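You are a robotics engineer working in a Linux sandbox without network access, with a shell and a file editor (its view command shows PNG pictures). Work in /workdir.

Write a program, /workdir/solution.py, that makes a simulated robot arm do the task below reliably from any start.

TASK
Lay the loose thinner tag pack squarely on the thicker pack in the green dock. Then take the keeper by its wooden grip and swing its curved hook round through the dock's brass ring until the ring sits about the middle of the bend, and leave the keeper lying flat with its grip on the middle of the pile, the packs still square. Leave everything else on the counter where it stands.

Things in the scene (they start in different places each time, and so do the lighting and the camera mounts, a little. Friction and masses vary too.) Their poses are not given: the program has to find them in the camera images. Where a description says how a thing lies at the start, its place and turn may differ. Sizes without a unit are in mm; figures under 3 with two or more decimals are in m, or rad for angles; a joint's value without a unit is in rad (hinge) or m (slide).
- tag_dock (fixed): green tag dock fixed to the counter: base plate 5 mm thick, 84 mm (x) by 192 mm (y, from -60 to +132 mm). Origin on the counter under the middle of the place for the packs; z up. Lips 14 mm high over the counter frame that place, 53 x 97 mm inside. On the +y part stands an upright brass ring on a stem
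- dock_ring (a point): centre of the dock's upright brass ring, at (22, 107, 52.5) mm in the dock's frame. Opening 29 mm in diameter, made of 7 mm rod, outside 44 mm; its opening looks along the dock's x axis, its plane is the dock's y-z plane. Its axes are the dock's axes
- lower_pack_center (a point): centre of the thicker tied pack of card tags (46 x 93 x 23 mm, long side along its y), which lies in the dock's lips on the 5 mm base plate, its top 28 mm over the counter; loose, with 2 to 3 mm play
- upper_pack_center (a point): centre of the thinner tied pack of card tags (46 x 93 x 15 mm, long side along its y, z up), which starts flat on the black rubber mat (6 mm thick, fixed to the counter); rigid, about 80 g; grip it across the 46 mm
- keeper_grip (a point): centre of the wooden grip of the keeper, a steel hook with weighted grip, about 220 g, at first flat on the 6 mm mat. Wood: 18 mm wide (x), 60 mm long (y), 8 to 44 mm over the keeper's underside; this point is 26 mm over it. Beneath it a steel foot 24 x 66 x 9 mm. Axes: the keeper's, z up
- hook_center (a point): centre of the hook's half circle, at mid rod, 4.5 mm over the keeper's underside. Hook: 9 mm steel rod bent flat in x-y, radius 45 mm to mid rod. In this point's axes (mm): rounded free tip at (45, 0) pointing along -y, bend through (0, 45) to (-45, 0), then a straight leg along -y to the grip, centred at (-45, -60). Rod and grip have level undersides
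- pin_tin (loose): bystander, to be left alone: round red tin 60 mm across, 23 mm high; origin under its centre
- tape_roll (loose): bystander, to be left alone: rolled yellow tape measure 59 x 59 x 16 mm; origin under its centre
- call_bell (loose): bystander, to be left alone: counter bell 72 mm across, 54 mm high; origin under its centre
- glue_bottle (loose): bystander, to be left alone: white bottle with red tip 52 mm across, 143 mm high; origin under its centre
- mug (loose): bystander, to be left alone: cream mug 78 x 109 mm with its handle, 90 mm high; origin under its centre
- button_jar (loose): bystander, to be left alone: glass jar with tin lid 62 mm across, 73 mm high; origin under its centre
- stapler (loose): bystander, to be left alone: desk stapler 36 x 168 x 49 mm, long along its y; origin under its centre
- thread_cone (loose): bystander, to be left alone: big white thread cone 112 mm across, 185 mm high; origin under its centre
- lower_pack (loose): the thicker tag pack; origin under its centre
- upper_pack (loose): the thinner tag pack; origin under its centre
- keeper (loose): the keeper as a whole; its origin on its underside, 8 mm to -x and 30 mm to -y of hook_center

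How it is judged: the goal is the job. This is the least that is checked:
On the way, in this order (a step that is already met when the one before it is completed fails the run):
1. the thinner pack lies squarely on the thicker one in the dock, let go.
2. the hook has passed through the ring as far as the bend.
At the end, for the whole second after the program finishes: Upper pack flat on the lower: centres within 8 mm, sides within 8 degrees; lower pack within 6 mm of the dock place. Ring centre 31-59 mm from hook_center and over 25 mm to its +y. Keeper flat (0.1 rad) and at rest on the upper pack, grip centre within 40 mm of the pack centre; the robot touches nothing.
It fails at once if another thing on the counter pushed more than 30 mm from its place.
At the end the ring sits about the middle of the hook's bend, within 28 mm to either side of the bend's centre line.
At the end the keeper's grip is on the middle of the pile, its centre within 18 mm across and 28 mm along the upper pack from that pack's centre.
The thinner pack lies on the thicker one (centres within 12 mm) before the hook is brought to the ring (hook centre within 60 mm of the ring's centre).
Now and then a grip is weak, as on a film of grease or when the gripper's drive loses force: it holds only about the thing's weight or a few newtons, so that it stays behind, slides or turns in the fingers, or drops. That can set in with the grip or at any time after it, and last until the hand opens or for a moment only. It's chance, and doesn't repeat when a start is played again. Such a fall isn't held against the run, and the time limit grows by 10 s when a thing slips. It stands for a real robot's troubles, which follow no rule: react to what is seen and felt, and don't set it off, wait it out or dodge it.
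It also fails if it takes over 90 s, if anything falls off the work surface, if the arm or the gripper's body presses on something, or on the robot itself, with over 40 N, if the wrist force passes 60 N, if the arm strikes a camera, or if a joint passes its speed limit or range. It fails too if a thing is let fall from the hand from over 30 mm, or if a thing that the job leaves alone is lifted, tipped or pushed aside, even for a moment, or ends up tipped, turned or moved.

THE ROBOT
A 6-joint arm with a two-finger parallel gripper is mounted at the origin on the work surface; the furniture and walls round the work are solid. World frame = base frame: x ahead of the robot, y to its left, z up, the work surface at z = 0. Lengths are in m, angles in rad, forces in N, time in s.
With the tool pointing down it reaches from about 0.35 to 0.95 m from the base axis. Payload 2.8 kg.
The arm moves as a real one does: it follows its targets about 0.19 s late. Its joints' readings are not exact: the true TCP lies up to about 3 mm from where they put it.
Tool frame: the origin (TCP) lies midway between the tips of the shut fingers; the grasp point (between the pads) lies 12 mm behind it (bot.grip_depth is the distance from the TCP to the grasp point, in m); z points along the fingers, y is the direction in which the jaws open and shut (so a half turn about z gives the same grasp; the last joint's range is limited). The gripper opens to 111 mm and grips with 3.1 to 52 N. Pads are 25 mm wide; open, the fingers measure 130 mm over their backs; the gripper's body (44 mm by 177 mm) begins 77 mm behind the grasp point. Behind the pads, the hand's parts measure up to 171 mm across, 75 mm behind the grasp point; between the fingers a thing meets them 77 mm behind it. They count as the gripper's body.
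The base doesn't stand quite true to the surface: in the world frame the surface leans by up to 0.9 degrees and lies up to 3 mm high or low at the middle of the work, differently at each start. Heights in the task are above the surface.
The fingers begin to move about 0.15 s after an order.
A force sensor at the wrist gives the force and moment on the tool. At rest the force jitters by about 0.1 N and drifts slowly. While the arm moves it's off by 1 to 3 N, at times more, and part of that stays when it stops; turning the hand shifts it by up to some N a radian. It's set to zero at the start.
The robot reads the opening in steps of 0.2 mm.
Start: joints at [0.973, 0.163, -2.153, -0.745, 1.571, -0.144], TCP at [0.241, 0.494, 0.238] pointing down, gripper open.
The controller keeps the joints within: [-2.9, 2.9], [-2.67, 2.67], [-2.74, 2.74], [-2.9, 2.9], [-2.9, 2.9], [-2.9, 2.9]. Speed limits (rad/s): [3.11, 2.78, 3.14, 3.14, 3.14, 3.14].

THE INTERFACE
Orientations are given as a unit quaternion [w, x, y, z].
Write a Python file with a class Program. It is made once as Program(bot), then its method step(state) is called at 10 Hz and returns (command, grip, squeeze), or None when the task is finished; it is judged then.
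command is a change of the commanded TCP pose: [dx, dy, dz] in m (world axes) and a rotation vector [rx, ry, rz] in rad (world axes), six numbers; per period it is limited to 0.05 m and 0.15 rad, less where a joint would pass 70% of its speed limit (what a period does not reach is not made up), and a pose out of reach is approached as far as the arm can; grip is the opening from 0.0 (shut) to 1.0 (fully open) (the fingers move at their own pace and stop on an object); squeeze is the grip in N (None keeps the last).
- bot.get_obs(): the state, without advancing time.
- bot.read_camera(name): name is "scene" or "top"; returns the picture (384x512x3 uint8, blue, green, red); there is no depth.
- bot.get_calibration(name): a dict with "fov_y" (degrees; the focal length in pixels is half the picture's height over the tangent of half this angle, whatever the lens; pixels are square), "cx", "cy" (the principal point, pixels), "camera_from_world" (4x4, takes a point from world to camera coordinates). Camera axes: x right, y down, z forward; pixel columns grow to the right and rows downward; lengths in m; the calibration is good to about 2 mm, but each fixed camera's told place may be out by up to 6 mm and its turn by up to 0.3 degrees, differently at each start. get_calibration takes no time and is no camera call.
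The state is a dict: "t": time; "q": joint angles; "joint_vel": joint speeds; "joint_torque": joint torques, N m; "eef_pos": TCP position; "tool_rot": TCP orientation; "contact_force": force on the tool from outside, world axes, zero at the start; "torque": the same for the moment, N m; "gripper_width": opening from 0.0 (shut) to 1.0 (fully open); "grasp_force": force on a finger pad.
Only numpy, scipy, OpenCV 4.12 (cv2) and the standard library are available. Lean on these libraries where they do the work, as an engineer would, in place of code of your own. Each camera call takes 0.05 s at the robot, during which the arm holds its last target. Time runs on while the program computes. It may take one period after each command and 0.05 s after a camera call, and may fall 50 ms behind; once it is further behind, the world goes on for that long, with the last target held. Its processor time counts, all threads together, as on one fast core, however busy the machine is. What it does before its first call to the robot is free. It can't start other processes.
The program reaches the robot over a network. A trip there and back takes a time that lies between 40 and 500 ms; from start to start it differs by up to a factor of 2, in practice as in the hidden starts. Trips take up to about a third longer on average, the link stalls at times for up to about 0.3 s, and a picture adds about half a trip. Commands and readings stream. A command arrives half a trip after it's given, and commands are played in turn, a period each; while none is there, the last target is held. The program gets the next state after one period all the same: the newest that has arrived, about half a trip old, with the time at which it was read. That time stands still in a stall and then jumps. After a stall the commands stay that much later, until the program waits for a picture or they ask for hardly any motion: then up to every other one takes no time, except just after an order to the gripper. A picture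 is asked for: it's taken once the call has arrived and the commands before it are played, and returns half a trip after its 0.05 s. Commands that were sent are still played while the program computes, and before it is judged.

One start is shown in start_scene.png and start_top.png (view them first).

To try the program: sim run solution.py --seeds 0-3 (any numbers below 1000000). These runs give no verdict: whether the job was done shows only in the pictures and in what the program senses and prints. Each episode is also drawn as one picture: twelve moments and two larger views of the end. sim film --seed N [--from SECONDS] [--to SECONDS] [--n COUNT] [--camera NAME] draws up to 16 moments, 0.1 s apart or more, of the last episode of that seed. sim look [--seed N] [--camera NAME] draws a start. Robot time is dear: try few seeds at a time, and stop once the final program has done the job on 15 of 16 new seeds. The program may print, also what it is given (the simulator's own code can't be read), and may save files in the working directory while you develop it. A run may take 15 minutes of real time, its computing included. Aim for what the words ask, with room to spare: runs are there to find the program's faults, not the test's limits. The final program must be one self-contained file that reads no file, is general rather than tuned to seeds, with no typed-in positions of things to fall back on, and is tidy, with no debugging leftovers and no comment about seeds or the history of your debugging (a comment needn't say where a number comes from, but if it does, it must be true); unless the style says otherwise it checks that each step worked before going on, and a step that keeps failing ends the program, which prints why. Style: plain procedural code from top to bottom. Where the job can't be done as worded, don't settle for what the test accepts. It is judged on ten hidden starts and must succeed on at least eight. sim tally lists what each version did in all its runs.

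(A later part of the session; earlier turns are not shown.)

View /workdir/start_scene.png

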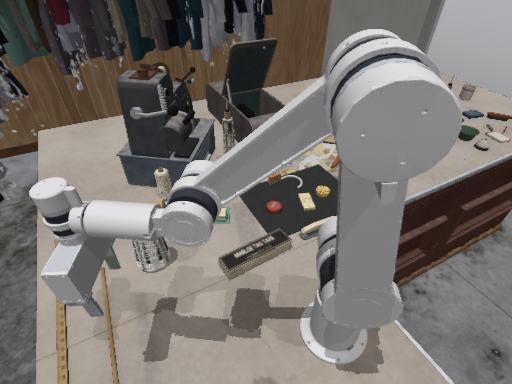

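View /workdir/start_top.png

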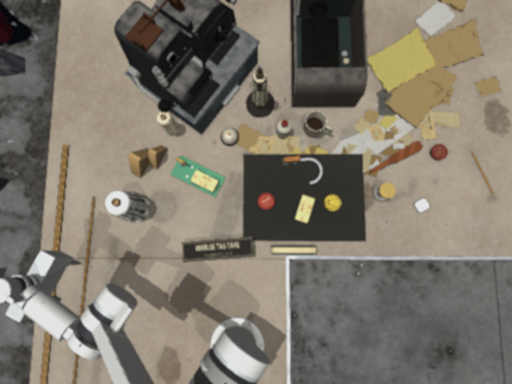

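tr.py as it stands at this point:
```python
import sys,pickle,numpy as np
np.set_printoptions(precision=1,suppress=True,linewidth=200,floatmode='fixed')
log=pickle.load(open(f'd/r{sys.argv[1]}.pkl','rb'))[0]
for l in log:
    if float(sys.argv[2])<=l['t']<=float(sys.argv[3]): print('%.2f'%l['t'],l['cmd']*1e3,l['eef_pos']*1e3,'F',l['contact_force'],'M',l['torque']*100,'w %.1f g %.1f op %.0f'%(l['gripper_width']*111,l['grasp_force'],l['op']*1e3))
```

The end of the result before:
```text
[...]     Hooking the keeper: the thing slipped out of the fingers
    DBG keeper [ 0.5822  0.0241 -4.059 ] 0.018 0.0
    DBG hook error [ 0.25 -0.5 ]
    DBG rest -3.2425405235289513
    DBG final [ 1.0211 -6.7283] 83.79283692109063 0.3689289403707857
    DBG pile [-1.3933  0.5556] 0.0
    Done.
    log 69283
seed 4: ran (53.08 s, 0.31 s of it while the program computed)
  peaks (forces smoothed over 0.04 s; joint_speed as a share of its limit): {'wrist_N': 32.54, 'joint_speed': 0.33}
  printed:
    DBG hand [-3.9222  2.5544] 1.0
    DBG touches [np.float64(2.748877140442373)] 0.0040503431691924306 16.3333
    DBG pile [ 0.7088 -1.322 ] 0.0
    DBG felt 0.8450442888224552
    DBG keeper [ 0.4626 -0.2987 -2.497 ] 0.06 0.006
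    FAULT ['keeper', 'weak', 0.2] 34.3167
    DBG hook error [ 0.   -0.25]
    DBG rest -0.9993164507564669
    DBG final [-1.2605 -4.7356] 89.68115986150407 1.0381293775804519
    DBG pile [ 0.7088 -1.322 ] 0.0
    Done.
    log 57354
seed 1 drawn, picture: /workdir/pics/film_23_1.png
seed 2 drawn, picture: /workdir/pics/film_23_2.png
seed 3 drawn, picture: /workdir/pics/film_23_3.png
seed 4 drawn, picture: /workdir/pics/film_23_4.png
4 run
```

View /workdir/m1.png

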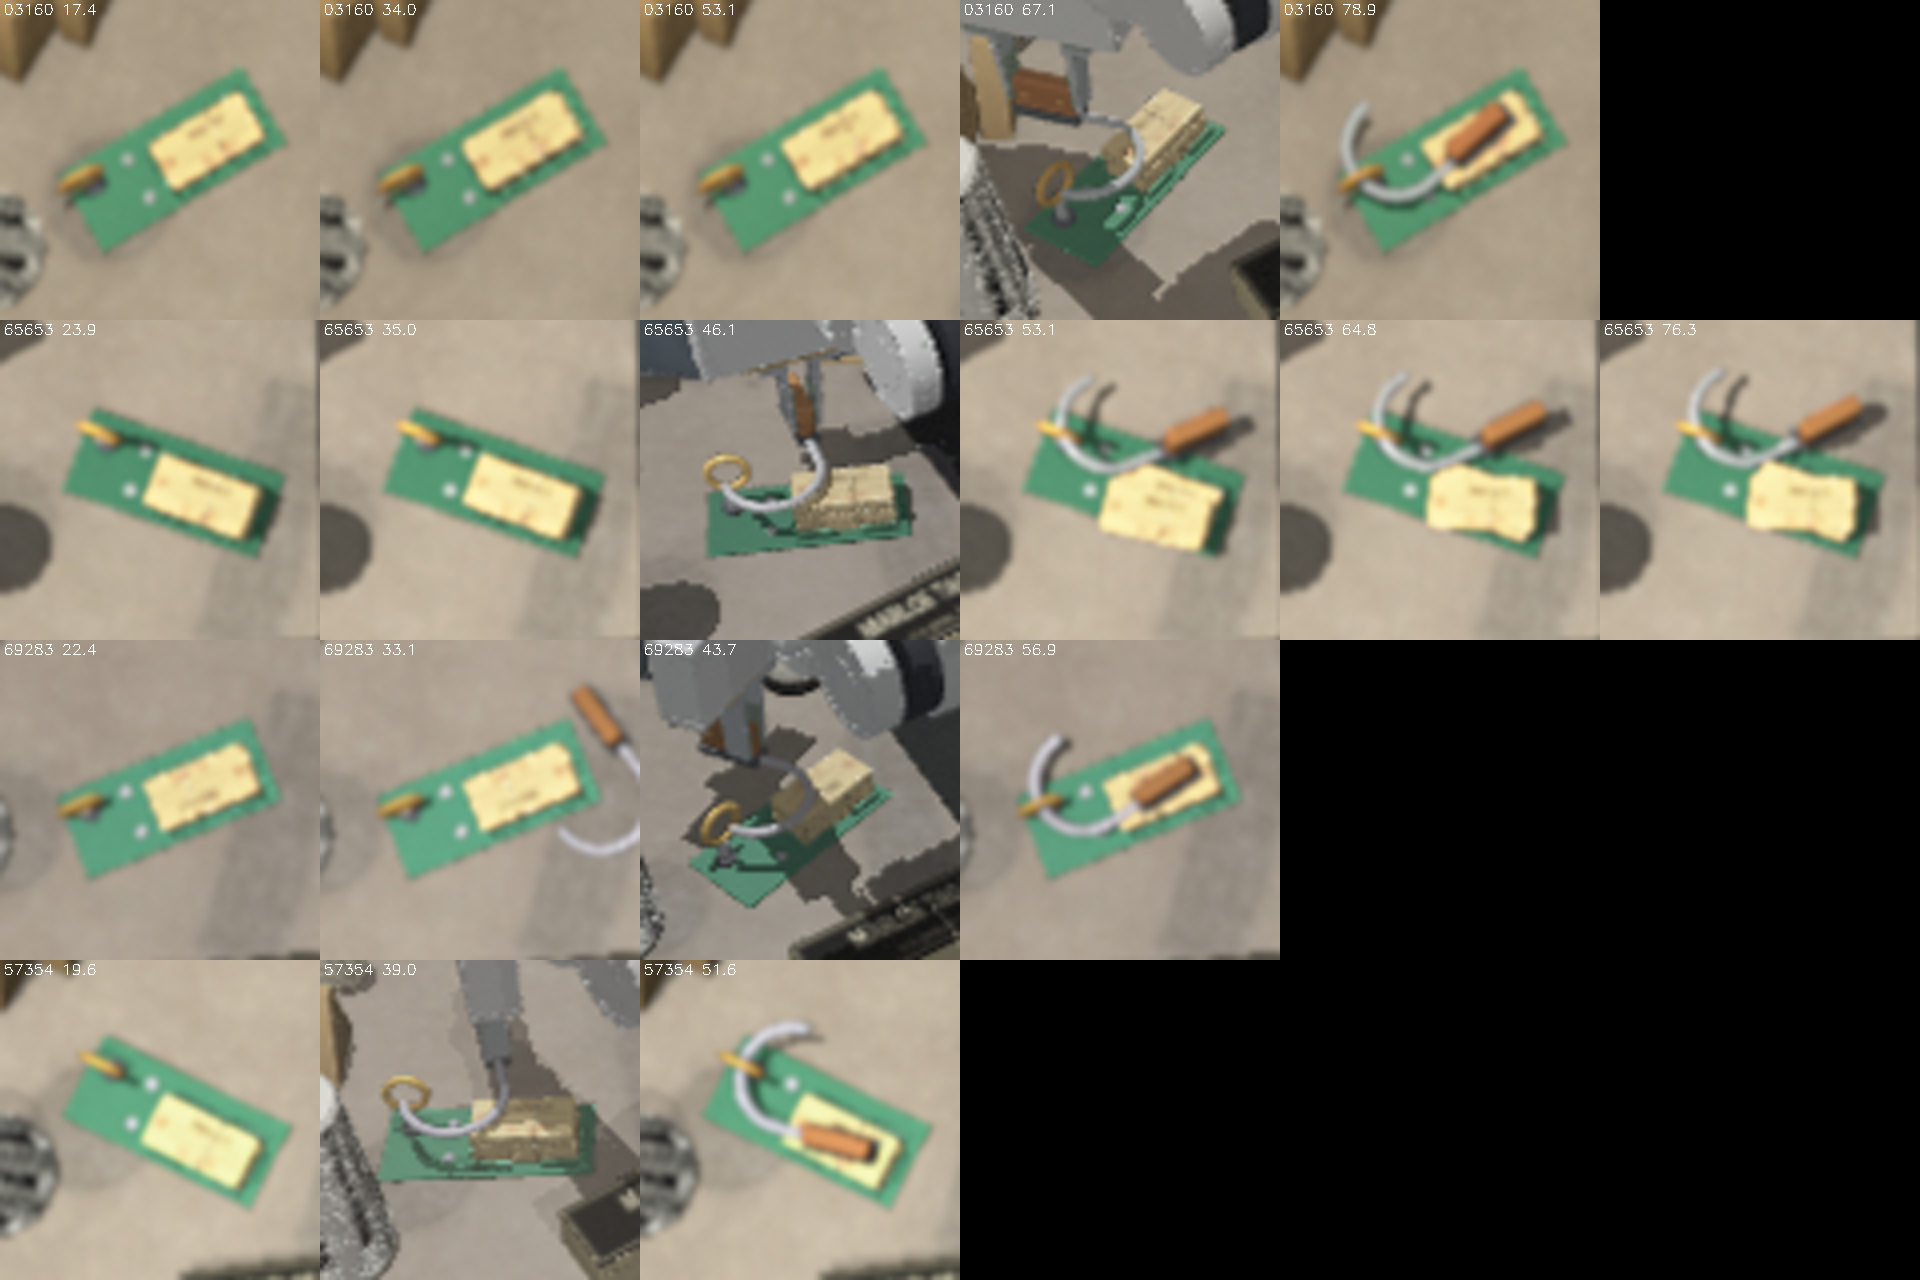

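```bash
cd /workdir; python3 tr.py 65653 28.5 31.5 | cut -c1-130; echo; python3 tr.py 65653 47.4 49.2| cut -c1-130; echo;  python3 tr.py 65653 56 60.5| cut -c1-130; echo; python3 tr.py 57354 13 17| cut -c1-130;echo; python3 tr.py 03160 45.8 48.5| cut -c1-130; sim film --seed 2 --from 47.5 --to 59 --n 12 --camera top
```

View /workdir/pics/film_23_2.png

```text
28.52 [ 582.0 -115.9   21.1] [ 579.5 -114.6   21.2] F [ 0.7 -0.1 -0.3] M [-0.2  0.8 -0.8] w 42.0 g 0.0 op 42
28.62 [ 582.0 -115.9   21.1] [ 581.1 -115.1   21.5] F [ 0.4 -0.1 -0.4] M [-1.5 -0.2  0.1] w 42.0 g 0.0 op 0
28.72 [ 582.0 -115.9   21.1] [ 581.8 -115.4   21.9] F [ 0.9 -0.6  0.1] M [ 0.2  0.2 -0.8] w 42.0 g 0.0 op 0
28.82 [ 582.0 -115.9   21.1] [ 582.1 -115.5   22.2] F [ 0.3 -0.3  0.2] M [ 0.3  1.1 -0.7] w 42.0 g 0.0 op 0
28.93 [ 582.0 -115.9   21.1] [ 582.3 -115.6   22.2] F [0.3 0.1 0.1] M [0.6 1.3 0.6] w 42.0 g 0.0 op 0
29.02 [ 582.0 -115.9   21.1] [ 582.4 -115.6   22.3] F [ 0.1 -0.2  0.0] M [ 0.3 -2.7  0.2] w 37.8 g 0.0 op 0
29.12 [ 582.0 -115.9   21.1] [ 582.4 -115.6   22.0] F [ 0.3 -0.5 -0.1] M [-0.2 -1.2 -1.0] w 26.8 g 0.0 op 0
29.22 [ 582.0 -115.9   21.1] [ 582.2 -115.6   21.7] F [-1.5 -0.7  4.0] M [ 7.4 45.3 -3.2] w 17.9 g 39.8 op 0
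29.32 [ 582.0 -115.9   23.4] [ 582.3 -115.6   21.7] F [-2.6  0.0  4.9] M [19.5 58.3 -4.0] w 17.9 g 39.8 op 0
29.41 [ 582.0 -115.9   30.5] [ 582.3 -115.5   21.6] F [-0.0  0.1  0.5] M [12.6  9.5  7.1] w 17.9 g 19.1 op 0
29.52 [ 582.0 -115.9   42.2] [ 582.3 -115.5   21.6] F [-0.5  0.2  0.8] M [18.2 14.0  3.9] w 17.9 g 12.4 op 0
29.62 [ 582.0 -115.9   56.3] [ 582.2 -115.5   21.6] F [-0.4  0.1  0.8] M [18.8 15.0  6.4] w 17.9 g 12.4 op 0
29.72 [ 582.0 -115.9   70.4] [ 582.3 -115.5   21.6] F [-0.3  0.4  0.2] M [15.9 10.5  4.4] w 17.9 g 12.4 op 0
29.82 [ 582.0 -115.9   84.4] [ 581.7 -115.4   23.4] F [ 0.2 -0.7 -2.8] M [-12.1 -15.6  -1.1] w 17.9 g 12.4 op 0
29.93 [ 582.0 -115.9   96.2] [ 582.8 -115.8   33.9] F [-1.8 -2.3 -3.0] M [ 8.9 15.6  1.1] w 17.9 g 12.4 op 0
30.02 [ 582.0 -115.9  103.2] [ 585.1 -116.5   48.4] F [-0.6 -0.1 -1.5] M [15.9  1.0 -0.9] w 15.5 g 0.0 op 0
30.11 [ 582.0 -115.9  103.2] [ 586.6 -117.1   62.9] F [ 0.1 -1.0  0.0] M [0.2 0.4 0.2] w 2.4 g 0.0 op 22
30.23 [ 582.0 -115.9  103.2] [ 586.6 -117.1   79.3] F [-1.0  1.3 -0.3] M [ 1.2  3.2 -0.6] w 0.4 g 0.0 op 22
30.31 [ 582.0 -115.9  103.2] [ 586.1 -116.9   89.9] F [ 0.5 -0.9 -0.3] M [1.4 0.4 1.7] w 0.4 g 0.0 op 22
30.43 [ 582.0 -115.9  103.2] [ 585.2 -116.6  101.0] F [-0.0 -0.3  0.4] M [1.6 2.4 0.3] w 0.4 g 0.0 op 22
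30.52 [ 582.0 -115.9  103.2] [ 584.6 -116.3  104.7] F [-0.0 -0.1  0.5] M [-0.9  2.6  0.7] w 3.8 g 0.0 op 22
30.62 [ 582.0 -115.9  104.3] [ 583.5 -116.0  104.2] F [-0.2 -0.2 -0.0] M [ 1.5 -0.3  0.7] w 15.7 g 0.0 op 22
30.63 [ 582.0 -115.9  106.6] [ 583.4 -115.9  104.2] F [-0.6 -0.3 -0.1] M [ 0.6  0.2 -0.3] w 16.8 g 0.0 op 22
30.63 [ 582.0 -115.9  108.9] [ 583.4 -115.9  104.2] F [-0.6 -0.3 -0.1] M [ 0.6  0.2 -0.3] w 16.8 g 0.0 op 22
30.93 [ 582.0 -115.9  110.0] [ 582.9 -115.8  103.6] F [-0.0 -0.3 -0.1] M [ 1.2  1.4 -1.6] w 22.3 g 0.0 op 22
31.01 [ 582.0 -115.9  115.3] [ 582.8 -115.8  103.6] F [ 0.0 -0.1  0.0] M [-0.0  0.4 -1.3] w 22.3 g 0.0 op 22
31.12 [ 582.0 -115.9  131.3] [ 582.7 -115.7  103.7] F [ 0.4 -0.5 -0.2] M [-0.7  0.1 -0.8] w 22.3 g 0.0 op 22
31.23 [ 582.0 -115.9  157.9] [ 582.6 -115.6  105.2] F [ 0.4 -0.8 -0.3] M [ 1.9  0.8 -0.6] w 22.3 g 0.0 op 22
31.32 [ 582.0 -115.9  189.9] [ 582.4 -115.6  107.4] F [ 0.6 -1.0  0.1] M [ 0.1  1.4 -0.7] w 22.3 g 0.0 op 22
31.43 [ 582.0 -115.9  216.5] [ 582.3 -115.6  109.4] F [ 0.2 -0.4  0.4] M [-2.4  0.5  0.7] w 22.3 g 0.0 op 22

47.48 [541.6  76.7  65.3] [553.1  78.3  66.2] F [-0.6 -0.2 -2.2] M [-0.9  1.6 -0.8] w 17.9 g 39.9 op 0
47.58 [539.0  76.7  65.3] [550.5  77.8  66.2] F [-0.8 -0.0 -2.4] M [-1.1  1.2 -0.3] w 17.9 g 39.9 op 0
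47.67 [536.8  76.9  65.3] [547.8  77.3  66.2] F [-0.2 -0.1 -2.1] M [-1.6  1.5 -0.8] w 17.9 g 39.9 op 0
47.76 [535.4  77.1  65.3] [545.6  77.1  66.2] F [-1.5 -0.8 -2.3] M [1.0 0.7 1.1] w 17.9 g 39.9 op 0
47.88 [535.0  77.2  65.3] [542.5  77.0  66.3] F [-0.5  0.2 -1.9] M [-0.3  0.9 -0.1] w 17.9 g 39.9 op 0
47.97 [535.0  77.2  65.3] [540.2  77.0  66.3] F [-0.2 -0.3 -2.7] M [-0.6  2.9 -0.8] w 17.9 g 39.9 op 0
48.08 [535.0  77.2  65.3] [538.4  77.0  66.7] F [ 1.7 -0.5 -1.1] M [  1.7 -16.6  -0.8] w 26.1 g 0.4 op 0
48.17 [535.0  77.2  65.3] [536.9  77.0  66.7] F [-0.2 -0.6 -0.1] M [2.9 1.8 1.1] w 29.6 g 0.0 op 0
48.28 [535.0  77.2  65.3] [536.0  77.0  66.5] F [-0.2 -0.5 -0.1] M [ 0.4  0.5 -0.1] w 29.8 g 0.0 op 0
48.38 [534.6  77.2  65.3] [535.8  77.0  66.4] F [-0.0 -0.2  0.1] M [ 1.2 -0.2  0.0] w 30.1 g 0.0 op 0
48.48 [533.3  77.4  65.3] [535.6  77.0  66.3] F [ 0.2 -0.3  0.0] M [ 0.2 -0.5  1.0] w 29.8 g 0.0 op 0
48.58 [531.2  77.9  65.3] [535.5  77.0  66.3] F [ 0.2 -0.2  0.1] M [-0.4 -0.6  0.8] w 21.4 g 0.0 op 0
48.66 [531.2  77.9  65.3] [535.4  77.0  66.2] F [-0.2  0.1 -0.4] M [-0.4 -0.1  1.7] w 11.7 g 0.0 op 32
48.75 [531.2  77.9  65.3] [534.9  77.0  65.9] F [ 0.3  0.2 -0.7] M [-0.4  2.0  0.2] w 2.4 g 0.0 op 32
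48.88 [531.2  77.9  65.3] [533.3  77.0  65.5] F [-0.1  0.1 -0.7] M [ 0.2 -1.2  1.4] w 0.4 g 0.0 op 32
48.98 [531.2  77.9  65.3] [532.1  77.0  65.4] F [-0.3  0.1 -0.4] M [-1.8  1.2  0.0] w 0.7 g 0.0 op 32
49.08 [531.2  77.9  65.3] [531.8  77.0  65.9] F [-0.4  0.1 -0.0] M [-0.6 -0.1  0.3] w 9.9 g 0.0 op 32
49.18 [531.2  77.9  65.3] [531.8  77.0  66.1] F [-0.2  0.1  0.0] M [ 0.3 -1.1  0.7] w 21.9 g 0.0 op 32

56.10 [552.8  81.2  69.7] [555.3  83.1 155.9] F [ 1.1 -1.1 -1.0] M [-0.5 -1.9 -0.8] w 42.0 g 0.0 op 42
56.22 [552.8  81.2  68.4] [554.7  83.0 140.6] F [0.1 0.4 0.5] M [ 0.4  3.6 -0.6] w 42.0 g 0.0 op 42
56.32 [552.8  81.2  64.6] [557.8  83.1 128.7] F [-1.0 -2.2 -0.3] M [ 1.4 -0.6 -0.6] w 42.0 g 0.0 op 42
56.41 [552.8  81.2  58.3] [557.5  83.1 108.5] F [-0.9 -0.3  0.2] M [-1.0 -1.2 -0.9] w 42.0 g 0.0 op 42
56.52 [552.8  81.2  50.7] [555.1  83.0  85.4] F [ 0.2 -0.3 -0.9] M [0.5 0.7 1.0] w 42.0 g 0.0 op 42
56.61 [552.8  81.2  43.2] [554.0  83.0  74.4] F [-1.3  0.6 -0.2] M [-0.9  0.9  1.8] w 42.0 g 0.0 op 42
56.70 [552.8  81.2  35.6] [554.1  83.0  71.1] F [-0.5  0.5  0.0] M [2.4 1.8 0.4] w 42.0 g 0.0 op 42
56.81 [552.8  81.2  28.0] [555.1  82.2  69.8] F [-0.4 -0.2  0.3] M [-0.4  0.5  0.7] w 42.0 g 0.0 op 42
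56.92 [552.8  81.2  21.7] [555.2  81.8  64.9] F [ 0.7  0.2 -0.7] M [-1.0  0.9 -0.4] w 42.0 g 0.0 op 42
57.01 [552.8  81.2  17.9] [554.4  81.6  57.4] F [-0.5 -0.2  1.1] M [-0.1  1.2 -1.1] w 42.0 g 0.0 op 42
57.11 [552.8  81.2  16.7] [553.2  81.5  48.4] F [0.7 0.3 0.6] M [-2.5  0.3 -0.6] w 42.0 g 0.0 op 42
57.22 [552.8  81.2  16.7] [552.1  81.4  39.1] F [-0.6  0.3 -1.3] M [-1.0  2.2  0.8] w 42.0 g 0.0 op 42
57.30 [552.8  81.2  16.7] [551.2  81.5  32.5] F [ 0.4 -0.5 -0.1] M [0.2 1.3 0.9] w 42.0 g 0.0 op 42
57.41 [552.8  81.2  16.7] [551.2  81.3  25.9] F [-5.1 -5.2 37.9] M [-101.4  222.3   13.0] w 42.0 g 19.2 op 42
57.51 [552.8  81.2  16.7] [555.0  80.3  24.5] F [ 1.6 -8.9 45.3] M [-200.6   73.9   23.9] w 42.0 g 22.2 op 42
57.62 [552.8  81.2  16.7] [553.0  80.4  19.3] F [ 1.3 -0.1  2.0] M [ -1.1 -10.1  -0.3] w 42.0 g 0.0 op 42
57.72 [552.8  81.2  16.7] [551.5  80.6  16.5] F [ 0.2 -0.1  0.3] M [ -5.6 -11.8   0.6] w 42.0 g 0.5 op 0
57.79 [552.8  81.2  16.7] [551.4  80.7  16.3] F [ 0.6 -0.5  1.1] M [-10.0  -8.9   0.7] w 42.0 g 0.4 op 0
57.92 [552.8  81.2  16.7] [551.4  80.9  16.3] F [ 0.4 -0.9  0.8] M [-12.0  -6.2   1.7] w 42.0 g 0.3 op 0
58.01 [552.8  81.2  16.7] [551.4  80.9  16.3] F [-0.4 -0.7  0.5] M [-11.8  -4.8   2.8] w 42.0 g 0.3 op 0
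58.02 [552.8  81.2  16.7] [551.5  80.9  16.3] F [-0.3 -0.3 -0.1] M [-4.3 -1.2  0.9] w 42.0 g 0.1 op 0
58.22 [552.8  81.2  16.7] [552.7  81.1  16.8] F [-0.0 -0.2 -0.2] M [-1.2  3.8  1.1] w 25.6 g 0.2 op 0
58.32 [552.8  81.2  16.7] [552.7  81.3  16.8] F [-0.6  0.8  0.9] M [16.6  1.5  7.5] w 24.8 g 7.7 op 0
58.42 [552.8  81.2  16.7] [552.7  81.3  16.8] F [-0.5  1.0  1.0] M [16.9  0.8  6.9] w 24.8 g 7.7 op 0
58.52 [552.8  81.2  16.7] [552.7  81.3  16.8] F [-1.8  0.8  0.7] M [15.4 24.5  5.9] w 24.8 g 7.8 op 0
58.61 [552.8  81.2  16.7] [553.1  81.3  17.0] F [-1.3  1.4 -0.9] M [25.9 21.7  8.8] w 24.8 g 7.8 op 0
58.72 [552.8  81.2  16.7] [553.2  81.3  17.0] F [-1.4  1.3 -1.1] M [23.2 24.7  7.6] w 24.8 g 7.8 op 0
58.81 [552.8  81.2  16.7] [553.1  81.3  17.0] F [-1.6  1.5 -0.9] M [24.7 24.2  7.8] w 24.8 g 7.8 op 0
58.92 [552.8  81.2  16.7] [553.2  81.3  17.1] F [-1.5  1.5 -1.3] M [25.0 23.1  7.0] w 24.8 g 7.8 op 0
58.99 [552.8  81.2  16.7] [553.2  81.3  17.0] F [-1.3  1.3 -1.0] M [24.9 23.3  8.3] w 24.8 g 7.8 op 0
59.12 [552.8  81.2  16.7] [553.1  81.3  17.0] F [-0.4  1.6 -0.1] M [27.7  1.0  7.8] w 24.8 g 7.8 op 0
59.22 [552.8  81.2  16.7] [553.0  81.3  16.9] F [-0.5  1.3  0.6] M [27.7 -1.1  4.0] w 24.8 g 7.8 op 0
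59.30 [552.8  81.2  16.7] [553.0  81.3  16.9] F [-0.6  1.6  0.4] M [27.4 -2.9  6.7] w 24.8 g 7.8 op 0
59.41 [552.8  81.2  16.7] [553.0  81.3  16.9] F [-0.5  1.5  0.6] M [25.8 -1.3  8.1] w 24.8 g 7.8 op 0
59.51 [552.8  81.2  16.7] [553.0  81.3  16.9] F [-0.5  1.4  0.6] M [27.0 -1.6  7.4] w 24.8 g 7.8 op 0
59.62 [552.8  81.2  16.7] [553.0  81.3  16.9] F [-0.4  1.4  0.8] M [26.1 -1.6  6.4] w 24.8 g 7.8 op 0
59.72 [552.8  81.2  16.7] [553.0  81.3  16.9] F [-0.6  1.5  0.7] M [27.9 -3.2  6.5] w 24.8 g 7.8 op 0
59.79 [552.8  81.2  16.7] [553.0  81.3  16.9] F [-0.5  1.4  0.6] M [26.8 -1.4  6.7] w 24.8 g 7.8 op 0
59.90 [552.8  81.2  16.7] [553.0  81.3  16.9] F [-0.4  1.6  0.7] M [27.5 -1.2  7.7] w 24.8 g 7.8 op 0
60.02 [552.8  81.2  16.7] [553.0  81.3  16.9] F [-0.5  1.7  0.7] M [28.3 -1.5  8.2] w 24.8 g 7.8 op 0
60.11 [552.8  81.2  16.7] [553.0  81.3  16.9] F [-0.2  1.4  0.9] M [28.5 -1.0  7.1] w 24.8 g 7.8 op 0
60.21 [552.8  81.2  16.7] [553.0  81.3  16.9] F [-0.3  1.6  0.9] M [27.8 -1.7  6.2] w 24.8 g 7.8 op 45
60.30 [552.8  81.2  16.7] [553.0  81.3  16.9] F [-0.5  1.4  0.8] M [25.3 -2.2  7.0] w 24.8 g 7.8 op 45
60.39 [552.8  81.2  16.7] [553.0  81.3  16.9] F [-0.5  1.5  0.6] M [26.0 -1.1  6.0] w 24.8 g 7.8 op 45

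13.03 [467.4 178.5  41.8] [466.4 178.1  57.2] F [ 0.1  0.4 -0.3] M [-1.1  0.8  1.4] w 46.0 g 15.0 op 0
13.12 [467.4 178.5  41.8] [465.4 178.0  50.8] F [ 0.3  0.2 -1.9] M [ 0.0 -1.2  0.8] w 46.0 g 15.0 op 0
13.22 [467.4 178.5  41.8] [465.1 178.1  45.3] F [ 0.1  0.2 -1.5] M [ 0.2  0.5 -0.7] w 46.0 g 15.0 op 0
13.32 [467.4 178.5  41.8] [466.2 178.4  43.1] F [-0.2  0.5 -0.2] M [ 1.0 -3.2 -1.1] w 46.0 g 15.0 op 0
13.41 [467.4 178.5  41.8] [466.8 178.6  42.4] F [ 0.3  0.5 -0.7] M [-0.0 -1.8  1.2] w 46.0 g 15.0 op 0
13.53 [467.4 178.5  41.1] [467.5 178.8  42.8] F [ 0.1  0.1 -0.5] M [ 0.3  0.7 -0.6] w 46.0 g 15.0 op 0
13.62 [467.4 178.5  40.4] [467.8 178.9  43.0] F [ 0.2  0.5 -0.9] M [0.5 0.5 2.1] w 46.0 g 15.0 op 0
13.72 [467.4 178.5  40.4] [467.9 178.9  43.0] F [ 0.0  0.3 -0.6] M [-0.2  0.8 -0.4] w 46.0 g 15.0 op 0
13.82 [467.4 178.5  40.2] [467.9 178.9  42.8] F [ 0.3  0.0 -0.7] M [2.0 0.8 0.0] w 46.0 g 15.0 op 0
13.93 [467.4 178.5  39.5] [467.7 178.9  41.8] F [ 0.2  0.4 -0.7] M [ 1.3 -1.1 -0.7] w 46.0 g 15.0 op 0
14.03 [467.4 178.5  38.8] [467.5 178.8  41.0] F [-0.0  0.3 -0.6] M [-2.3 -1.3 -0.0] w 46.0 g 15.0 op 0
14.12 [467.4 178.5  38.2] [467.6 178.8  40.8] F [ 0.4  0.2 -0.8] M [ 0.2 -2.0 -0.7] w 46.0 g 15.0 op 0
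14.22 [467.4 178.5  38.2] [467.7 178.9  40.8] F [ 0.5  0.1 -0.6] M [ 1.7 -0.9  0.9] w 46.0 g 15.0 op 0
14.32 [467.4 178.5  37.7] [467.8 178.9  40.3] F [ 0.3  0.4 -1.0] M [0.5 0.6 0.4] w 46.0 g 15.0 op 0
14.43 [467.4 178.5  37.0] [467.7 178.9  39.5] F [ 0.4 -0.1 -0.4] M [ 0.5 -0.9  0.2] w 46.0 g 15.0 op 0
14.53 [467.4 178.5  36.3] [467.6 178.8  38.8] F [ 0.4  0.2 -0.5] M [0.1 0.5 0.5] w 46.0 g 15.0 op 0
14.62 [467.4 178.5  36.1] [467.6 178.9  38.7] F [ 0.3  0.2 -0.3] M [ 0.9 -0.4  0.6] w 46.0 g 15.0 op 0
14.72 [467.4 178.5  35.8] [467.8 178.9  38.4] F [ 0.2  0.3 -0.8] M [-0.5 -0.7 -0.5] w 46.0 g 15.0 op 0
14.82 [467.4 178.5  35.1] [467.8 178.9  37.7] F [ 0.5 -0.2 -0.6] M [-2.1 -2.3  0.3] w 46.0 g 15.0 op 0
14.93 [467.4 178.5  34.4] [467.6 178.8  37.0] F [ 0.5  0.2 -0.8] M [-1.1 -1.5  0.0] w 46.0 g 15.0 op 0
15.03 [467.4 178.5  34.0] [467.6 178.9  36.6] F [ 0.5 -0.3 -0.8] M [-0.8 -0.4  0.3] w 46.0 g 15.0 op 0
15.12 [467.4 178.5  33.8] [467.8 178.9  36.4] F [ 0.4  0.1 -0.8] M [-1.2  0.9  0.3] w 46.0 g 15.0 op 0
15.23 [467.4 178.5  33.2] [467.7 178.9  35.8] F [ 0.5 -0.2 -0.6] M [ 0.4 -2.0  1.5] w 46.0 g 15.0 op 0
15.32 [467.4 178.5  32.6] [467.7 178.9  35.2] F [ 0.5 -0.1 -1.1] M [ 0.3 -0.0 -1.1] w 46.0 g 15.0 op 0
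15.43 [467.4 178.5  31.9] [467.6 178.8  34.5] F [ 0.1 -0.0 -0.5] M [-1.1 -0.2 -0.7] w 46.0 g 15.0 op 0
15.52 [467.4 178.5  31.8] [467.8 178.9  34.4] F [-0.1 -0.1  0.4] M [0.6 7.5 2.2] w 46.0 g 15.0 op 0
15.62 [467.4 178.5  31.4] [467.9 178.9  34.0] F [-0.6  0.2  1.8] M [1.8 9.9 0.0] w 46.0 g 15.0 op 0
15.73 [467.4 178.5  30.8] [468.0 178.9  33.4] F [ 0.4 -0.2  1.6] M [ 0.7 -0.5  0.7] w 46.0 g 15.0 op 0
15.83 [467.4 178.5  30.2] [467.9 178.9  32.8] F [0.3 0.0 1.9] M [-2.5 -8.1  0.8] w 46.0 g 15.0 op 0
15.93 [467.4 178.5  29.8] [467.8 178.9  32.4] F [ 0.8 -0.4  1.9] M [-3.3 -7.2 -1.1] w 46.0 g 15.0 op 0
15.98 [467.4 178.5  29.7] [467.9 178.9  32.3] F [ 0.5 -0.3  1.8] M [-3.1 -6.5  1.0] w 46.0 g 15.0 op 0
16.13 [467.4 178.5  29.0] [467.8 178.9  31.5] F [ 0.6 -0.2  1.7] M [-2.6 -5.7 -1.6] w 46.0 g 15.0 op 0
16.23 [467.4 178.5  31.4] [467.7 178.8  30.9] F [0.2 0.2 1.7] M [-0.7 -6.5  1.2] w 46.0 g 15.0 op 0
16.33 [467.4 178.5  31.4] [467.6 178.9  30.4] F [ 0.4 -0.4  1.4] M [-3.6 -3.6 -0.5] w 46.0 g 15.0 op 66
16.43 [467.4 178.5  31.4] [467.6 178.8  30.2] F [-0.0 -0.2  1.7] M [-0.5 -2.7 -1.5] w 46.0 g 15.0 op 66
16.52 [467.4 178.5  31.4] [467.6 178.8  30.1] F [ 0.1 -0.3  1.2] M [-0.4 -2.0 -0.8] w 46.0 g 15.0 op 66
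16.62 [467.4 178.5  31.4] [467.6 178.8  30.1] F [ 0.0 -0.3  0.0] M [-1.3  2.2 -0.4] w 46.9 g 0.0 op 66
16.73 [467.4 178.5  31.4] [467.6 178.8  30.1] F [-0.0 -0.2  0.0] M [ 0.6  0.5 -1.1] w 56.4 g 0.0 op 66
16.83 [467.4 178.5  35.8] [468.0 178.9  30.8] F [-0.2 -0.0  0.7] M [-0.8 -1.0  0.7] w 64.8 g 0.0 op 66
16.93 [467.4 178.5  48.9] [467.9 178.9  31.4] F [0.3 0.0 0.5] M [-0.9  0.9  0.6] w 65.9 g 0.0 op 66

45.88 [ 488.8 -215.0   22.1] [ 485.9 -212.7   23.5] F [-0.9  0.2 -0.1] M [ 0.7  2.8 -2.2] w 84.0 g 0.0 op 84
45.96 [ 488.8 -215.0   22.1] [ 487.0 -213.4   22.4] F [-0.0  0.7  0.1] M [ 0.9  1.0 -1.8] w 84.0 g 0.0 op 84
46.08 [ 488.8 -215.0   22.1] [ 488.3 -214.2   22.8] F [-0.5  1.0 -0.2] M [-1.3  0.8 -0.7] w 84.0 g 0.0 op 0
46.17 [ 488.8 -215.0   22.1] [ 488.8 -214.6   23.1] F [-0.7  0.6 -0.3] M [ 0.4  0.9 -0.3] w 84.0 g 0.0 op 0
46.27 [ 488.8 -215.0   22.1] [ 489.1 -214.7   23.3] F [-0.5  0.7 -0.0] M [ 0.7  1.5 -1.7] w 84.0 g 0.0 op 0
46.38 [ 488.8 -215.0   22.1] [ 489.2 -214.8   23.4] F [-0.5  0.7 -0.0] M [-1.4 -0.2 -2.3] w 84.0 g 0.0 op 0
46.48 [ 488.8 -215.0   22.1] [ 489.2 -214.8   23.3] F [-0.4  0.7  0.5] M [-0.4  0.7 -0.1] w 76.5 g 0.0 op 0
46.58 [ 488.8 -215.0   22.1] [ 489.0 -214.7   22.7] F [-0.7  0.2  0.1] M [1.0 1.8 0.0] w 64.6 g 0.0 op 0
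46.66 [ 488.8 -215.0   22.1] [ 489.0 -214.7   22.6] F [-4.8  3.0  7.0] M [61.7 97.9 -1.0] w 59.9 g 40.0 op 0
46.77 [ 488.8 -215.0   24.4] [ 489.1 -214.7   22.7] F [-4.6  3.1  7.0] M [62.5 97.5 -2.0] w 59.9 g 40.0 op 0
46.88 [ 488.8 -215.0   31.4] [ 489.0 -214.7   22.6] F [-1.6  1.5  1.3] M [31.7 37.3 -0.3] w 59.9 g 18.7 op 0
46.98 [ 488.8 -215.0   43.0] [ 489.1 -214.7   22.6] F [-1.4  1.4  1.4] M [31.8 36.9 -0.8] w 59.9 g 18.4 op 0
47.08 [ 488.8 -215.0   56.9] [ 489.0 -214.6   22.6] F [-1.7  1.7  1.2] M [31.6 37.3  1.1] w 59.9 g 18.4 op 0
47.17 [ 488.8 -215.0   70.8] [ 489.1 -214.7   23.1] F [-0.3 -0.0 -2.0] M [-8.2 -2.3  0.5] w 59.9 g 18.4 op 0
47.27 [ 488.8 -215.0   84.7] [ 488.8 -214.5   27.6] F [-0.9  1.8 -2.0] M [12.9 14.0 -0.3] w 59.9 g 18.4 op 0
47.37 [ 488.8 -215.0   96.3] [ 490.6 -215.6   38.8] F [ 0.1  0.8 -0.6] M [ 7.2  7.8 -1.9] w 59.9 g 18.4 op 0
47.47 [ 488.8 -215.0   96.3] [ 492.6 -216.9   53.9] F [0.5 0.6 1.7] M [-3.4 -1.2 -2.7] w 50.6 g 0.0 op 71
47.58 [ 488.8 -215.0   96.3] [ 493.4 -217.4   69.7] F [ 0.3 -0.5 -0.3] M [-1.0  1.3 -2.6] w 24.1 g 0.0 op 71
47.67 [ 488.8 -215.0   96.3] [ 493.2 -217.3   82.2] F [-0.6  0.4  1.0] M [-0.6  0.7 -0.7] w 4.9 g 0.0 op 71
47.78 [ 488.8 -215.0   96.3] [ 493.0 -217.2   95.3] F [-0.7  2.0  1.4] M [-0.1  2.2 -1.1] w 0.7 g 0.0 op 71
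47.88 [ 488.8 -215.0   96.3] [ 492.5 -216.8   98.9] F [-0.1  1.2  0.8] M [-0.8  0.8 -1.1] w 8.2 g 0.0 op 71
47.98 [ 488.8 -215.0   96.3] [ 491.4 -216.1   98.0] F [0.2 0.8 0.1] M [-0.5  2.5  1.6] w 19.9 g 0.0 op 71
48.08 [ 488.8 -215.0   96.3] [ 490.2 -215.3   96.9] F [ 0.4 -0.0  0.4] M [-1.0  2.8 -1.1] w 32.1 g 0.0 op 71
48.17 [ 488.8 -215.0   96.3] [ 489.5 -214.9   96.4] F [0.1 0.4 0.4] M [ 1.0  2.4 -1.3] w 43.3 g 0.0 op 71
48.27 [ 488.8 -215.0   96.3] [ 489.2 -214.7   96.2] F [0.1 0.2 0.3] M [ 0.9  0.4 -1.6] w 55.7 g 0.0 op 71
48.38 [ 488.8 -215.0   98.6] [ 489.0 -214.6   96.0] F [-0.0  0.5  0.2] M [-0.4 -0.2 -0.2] w 67.9 g 0.0 op 71
48.48 [ 488.8 -215.0  103.1] [ 488.9 -214.5   96.0] F [0.1 0.6 0.4] M [ 0.2 -0.8 -1.8] w 70.3 g 0.0 op 71
picture: /workdir/pics/part_1_2.png
```

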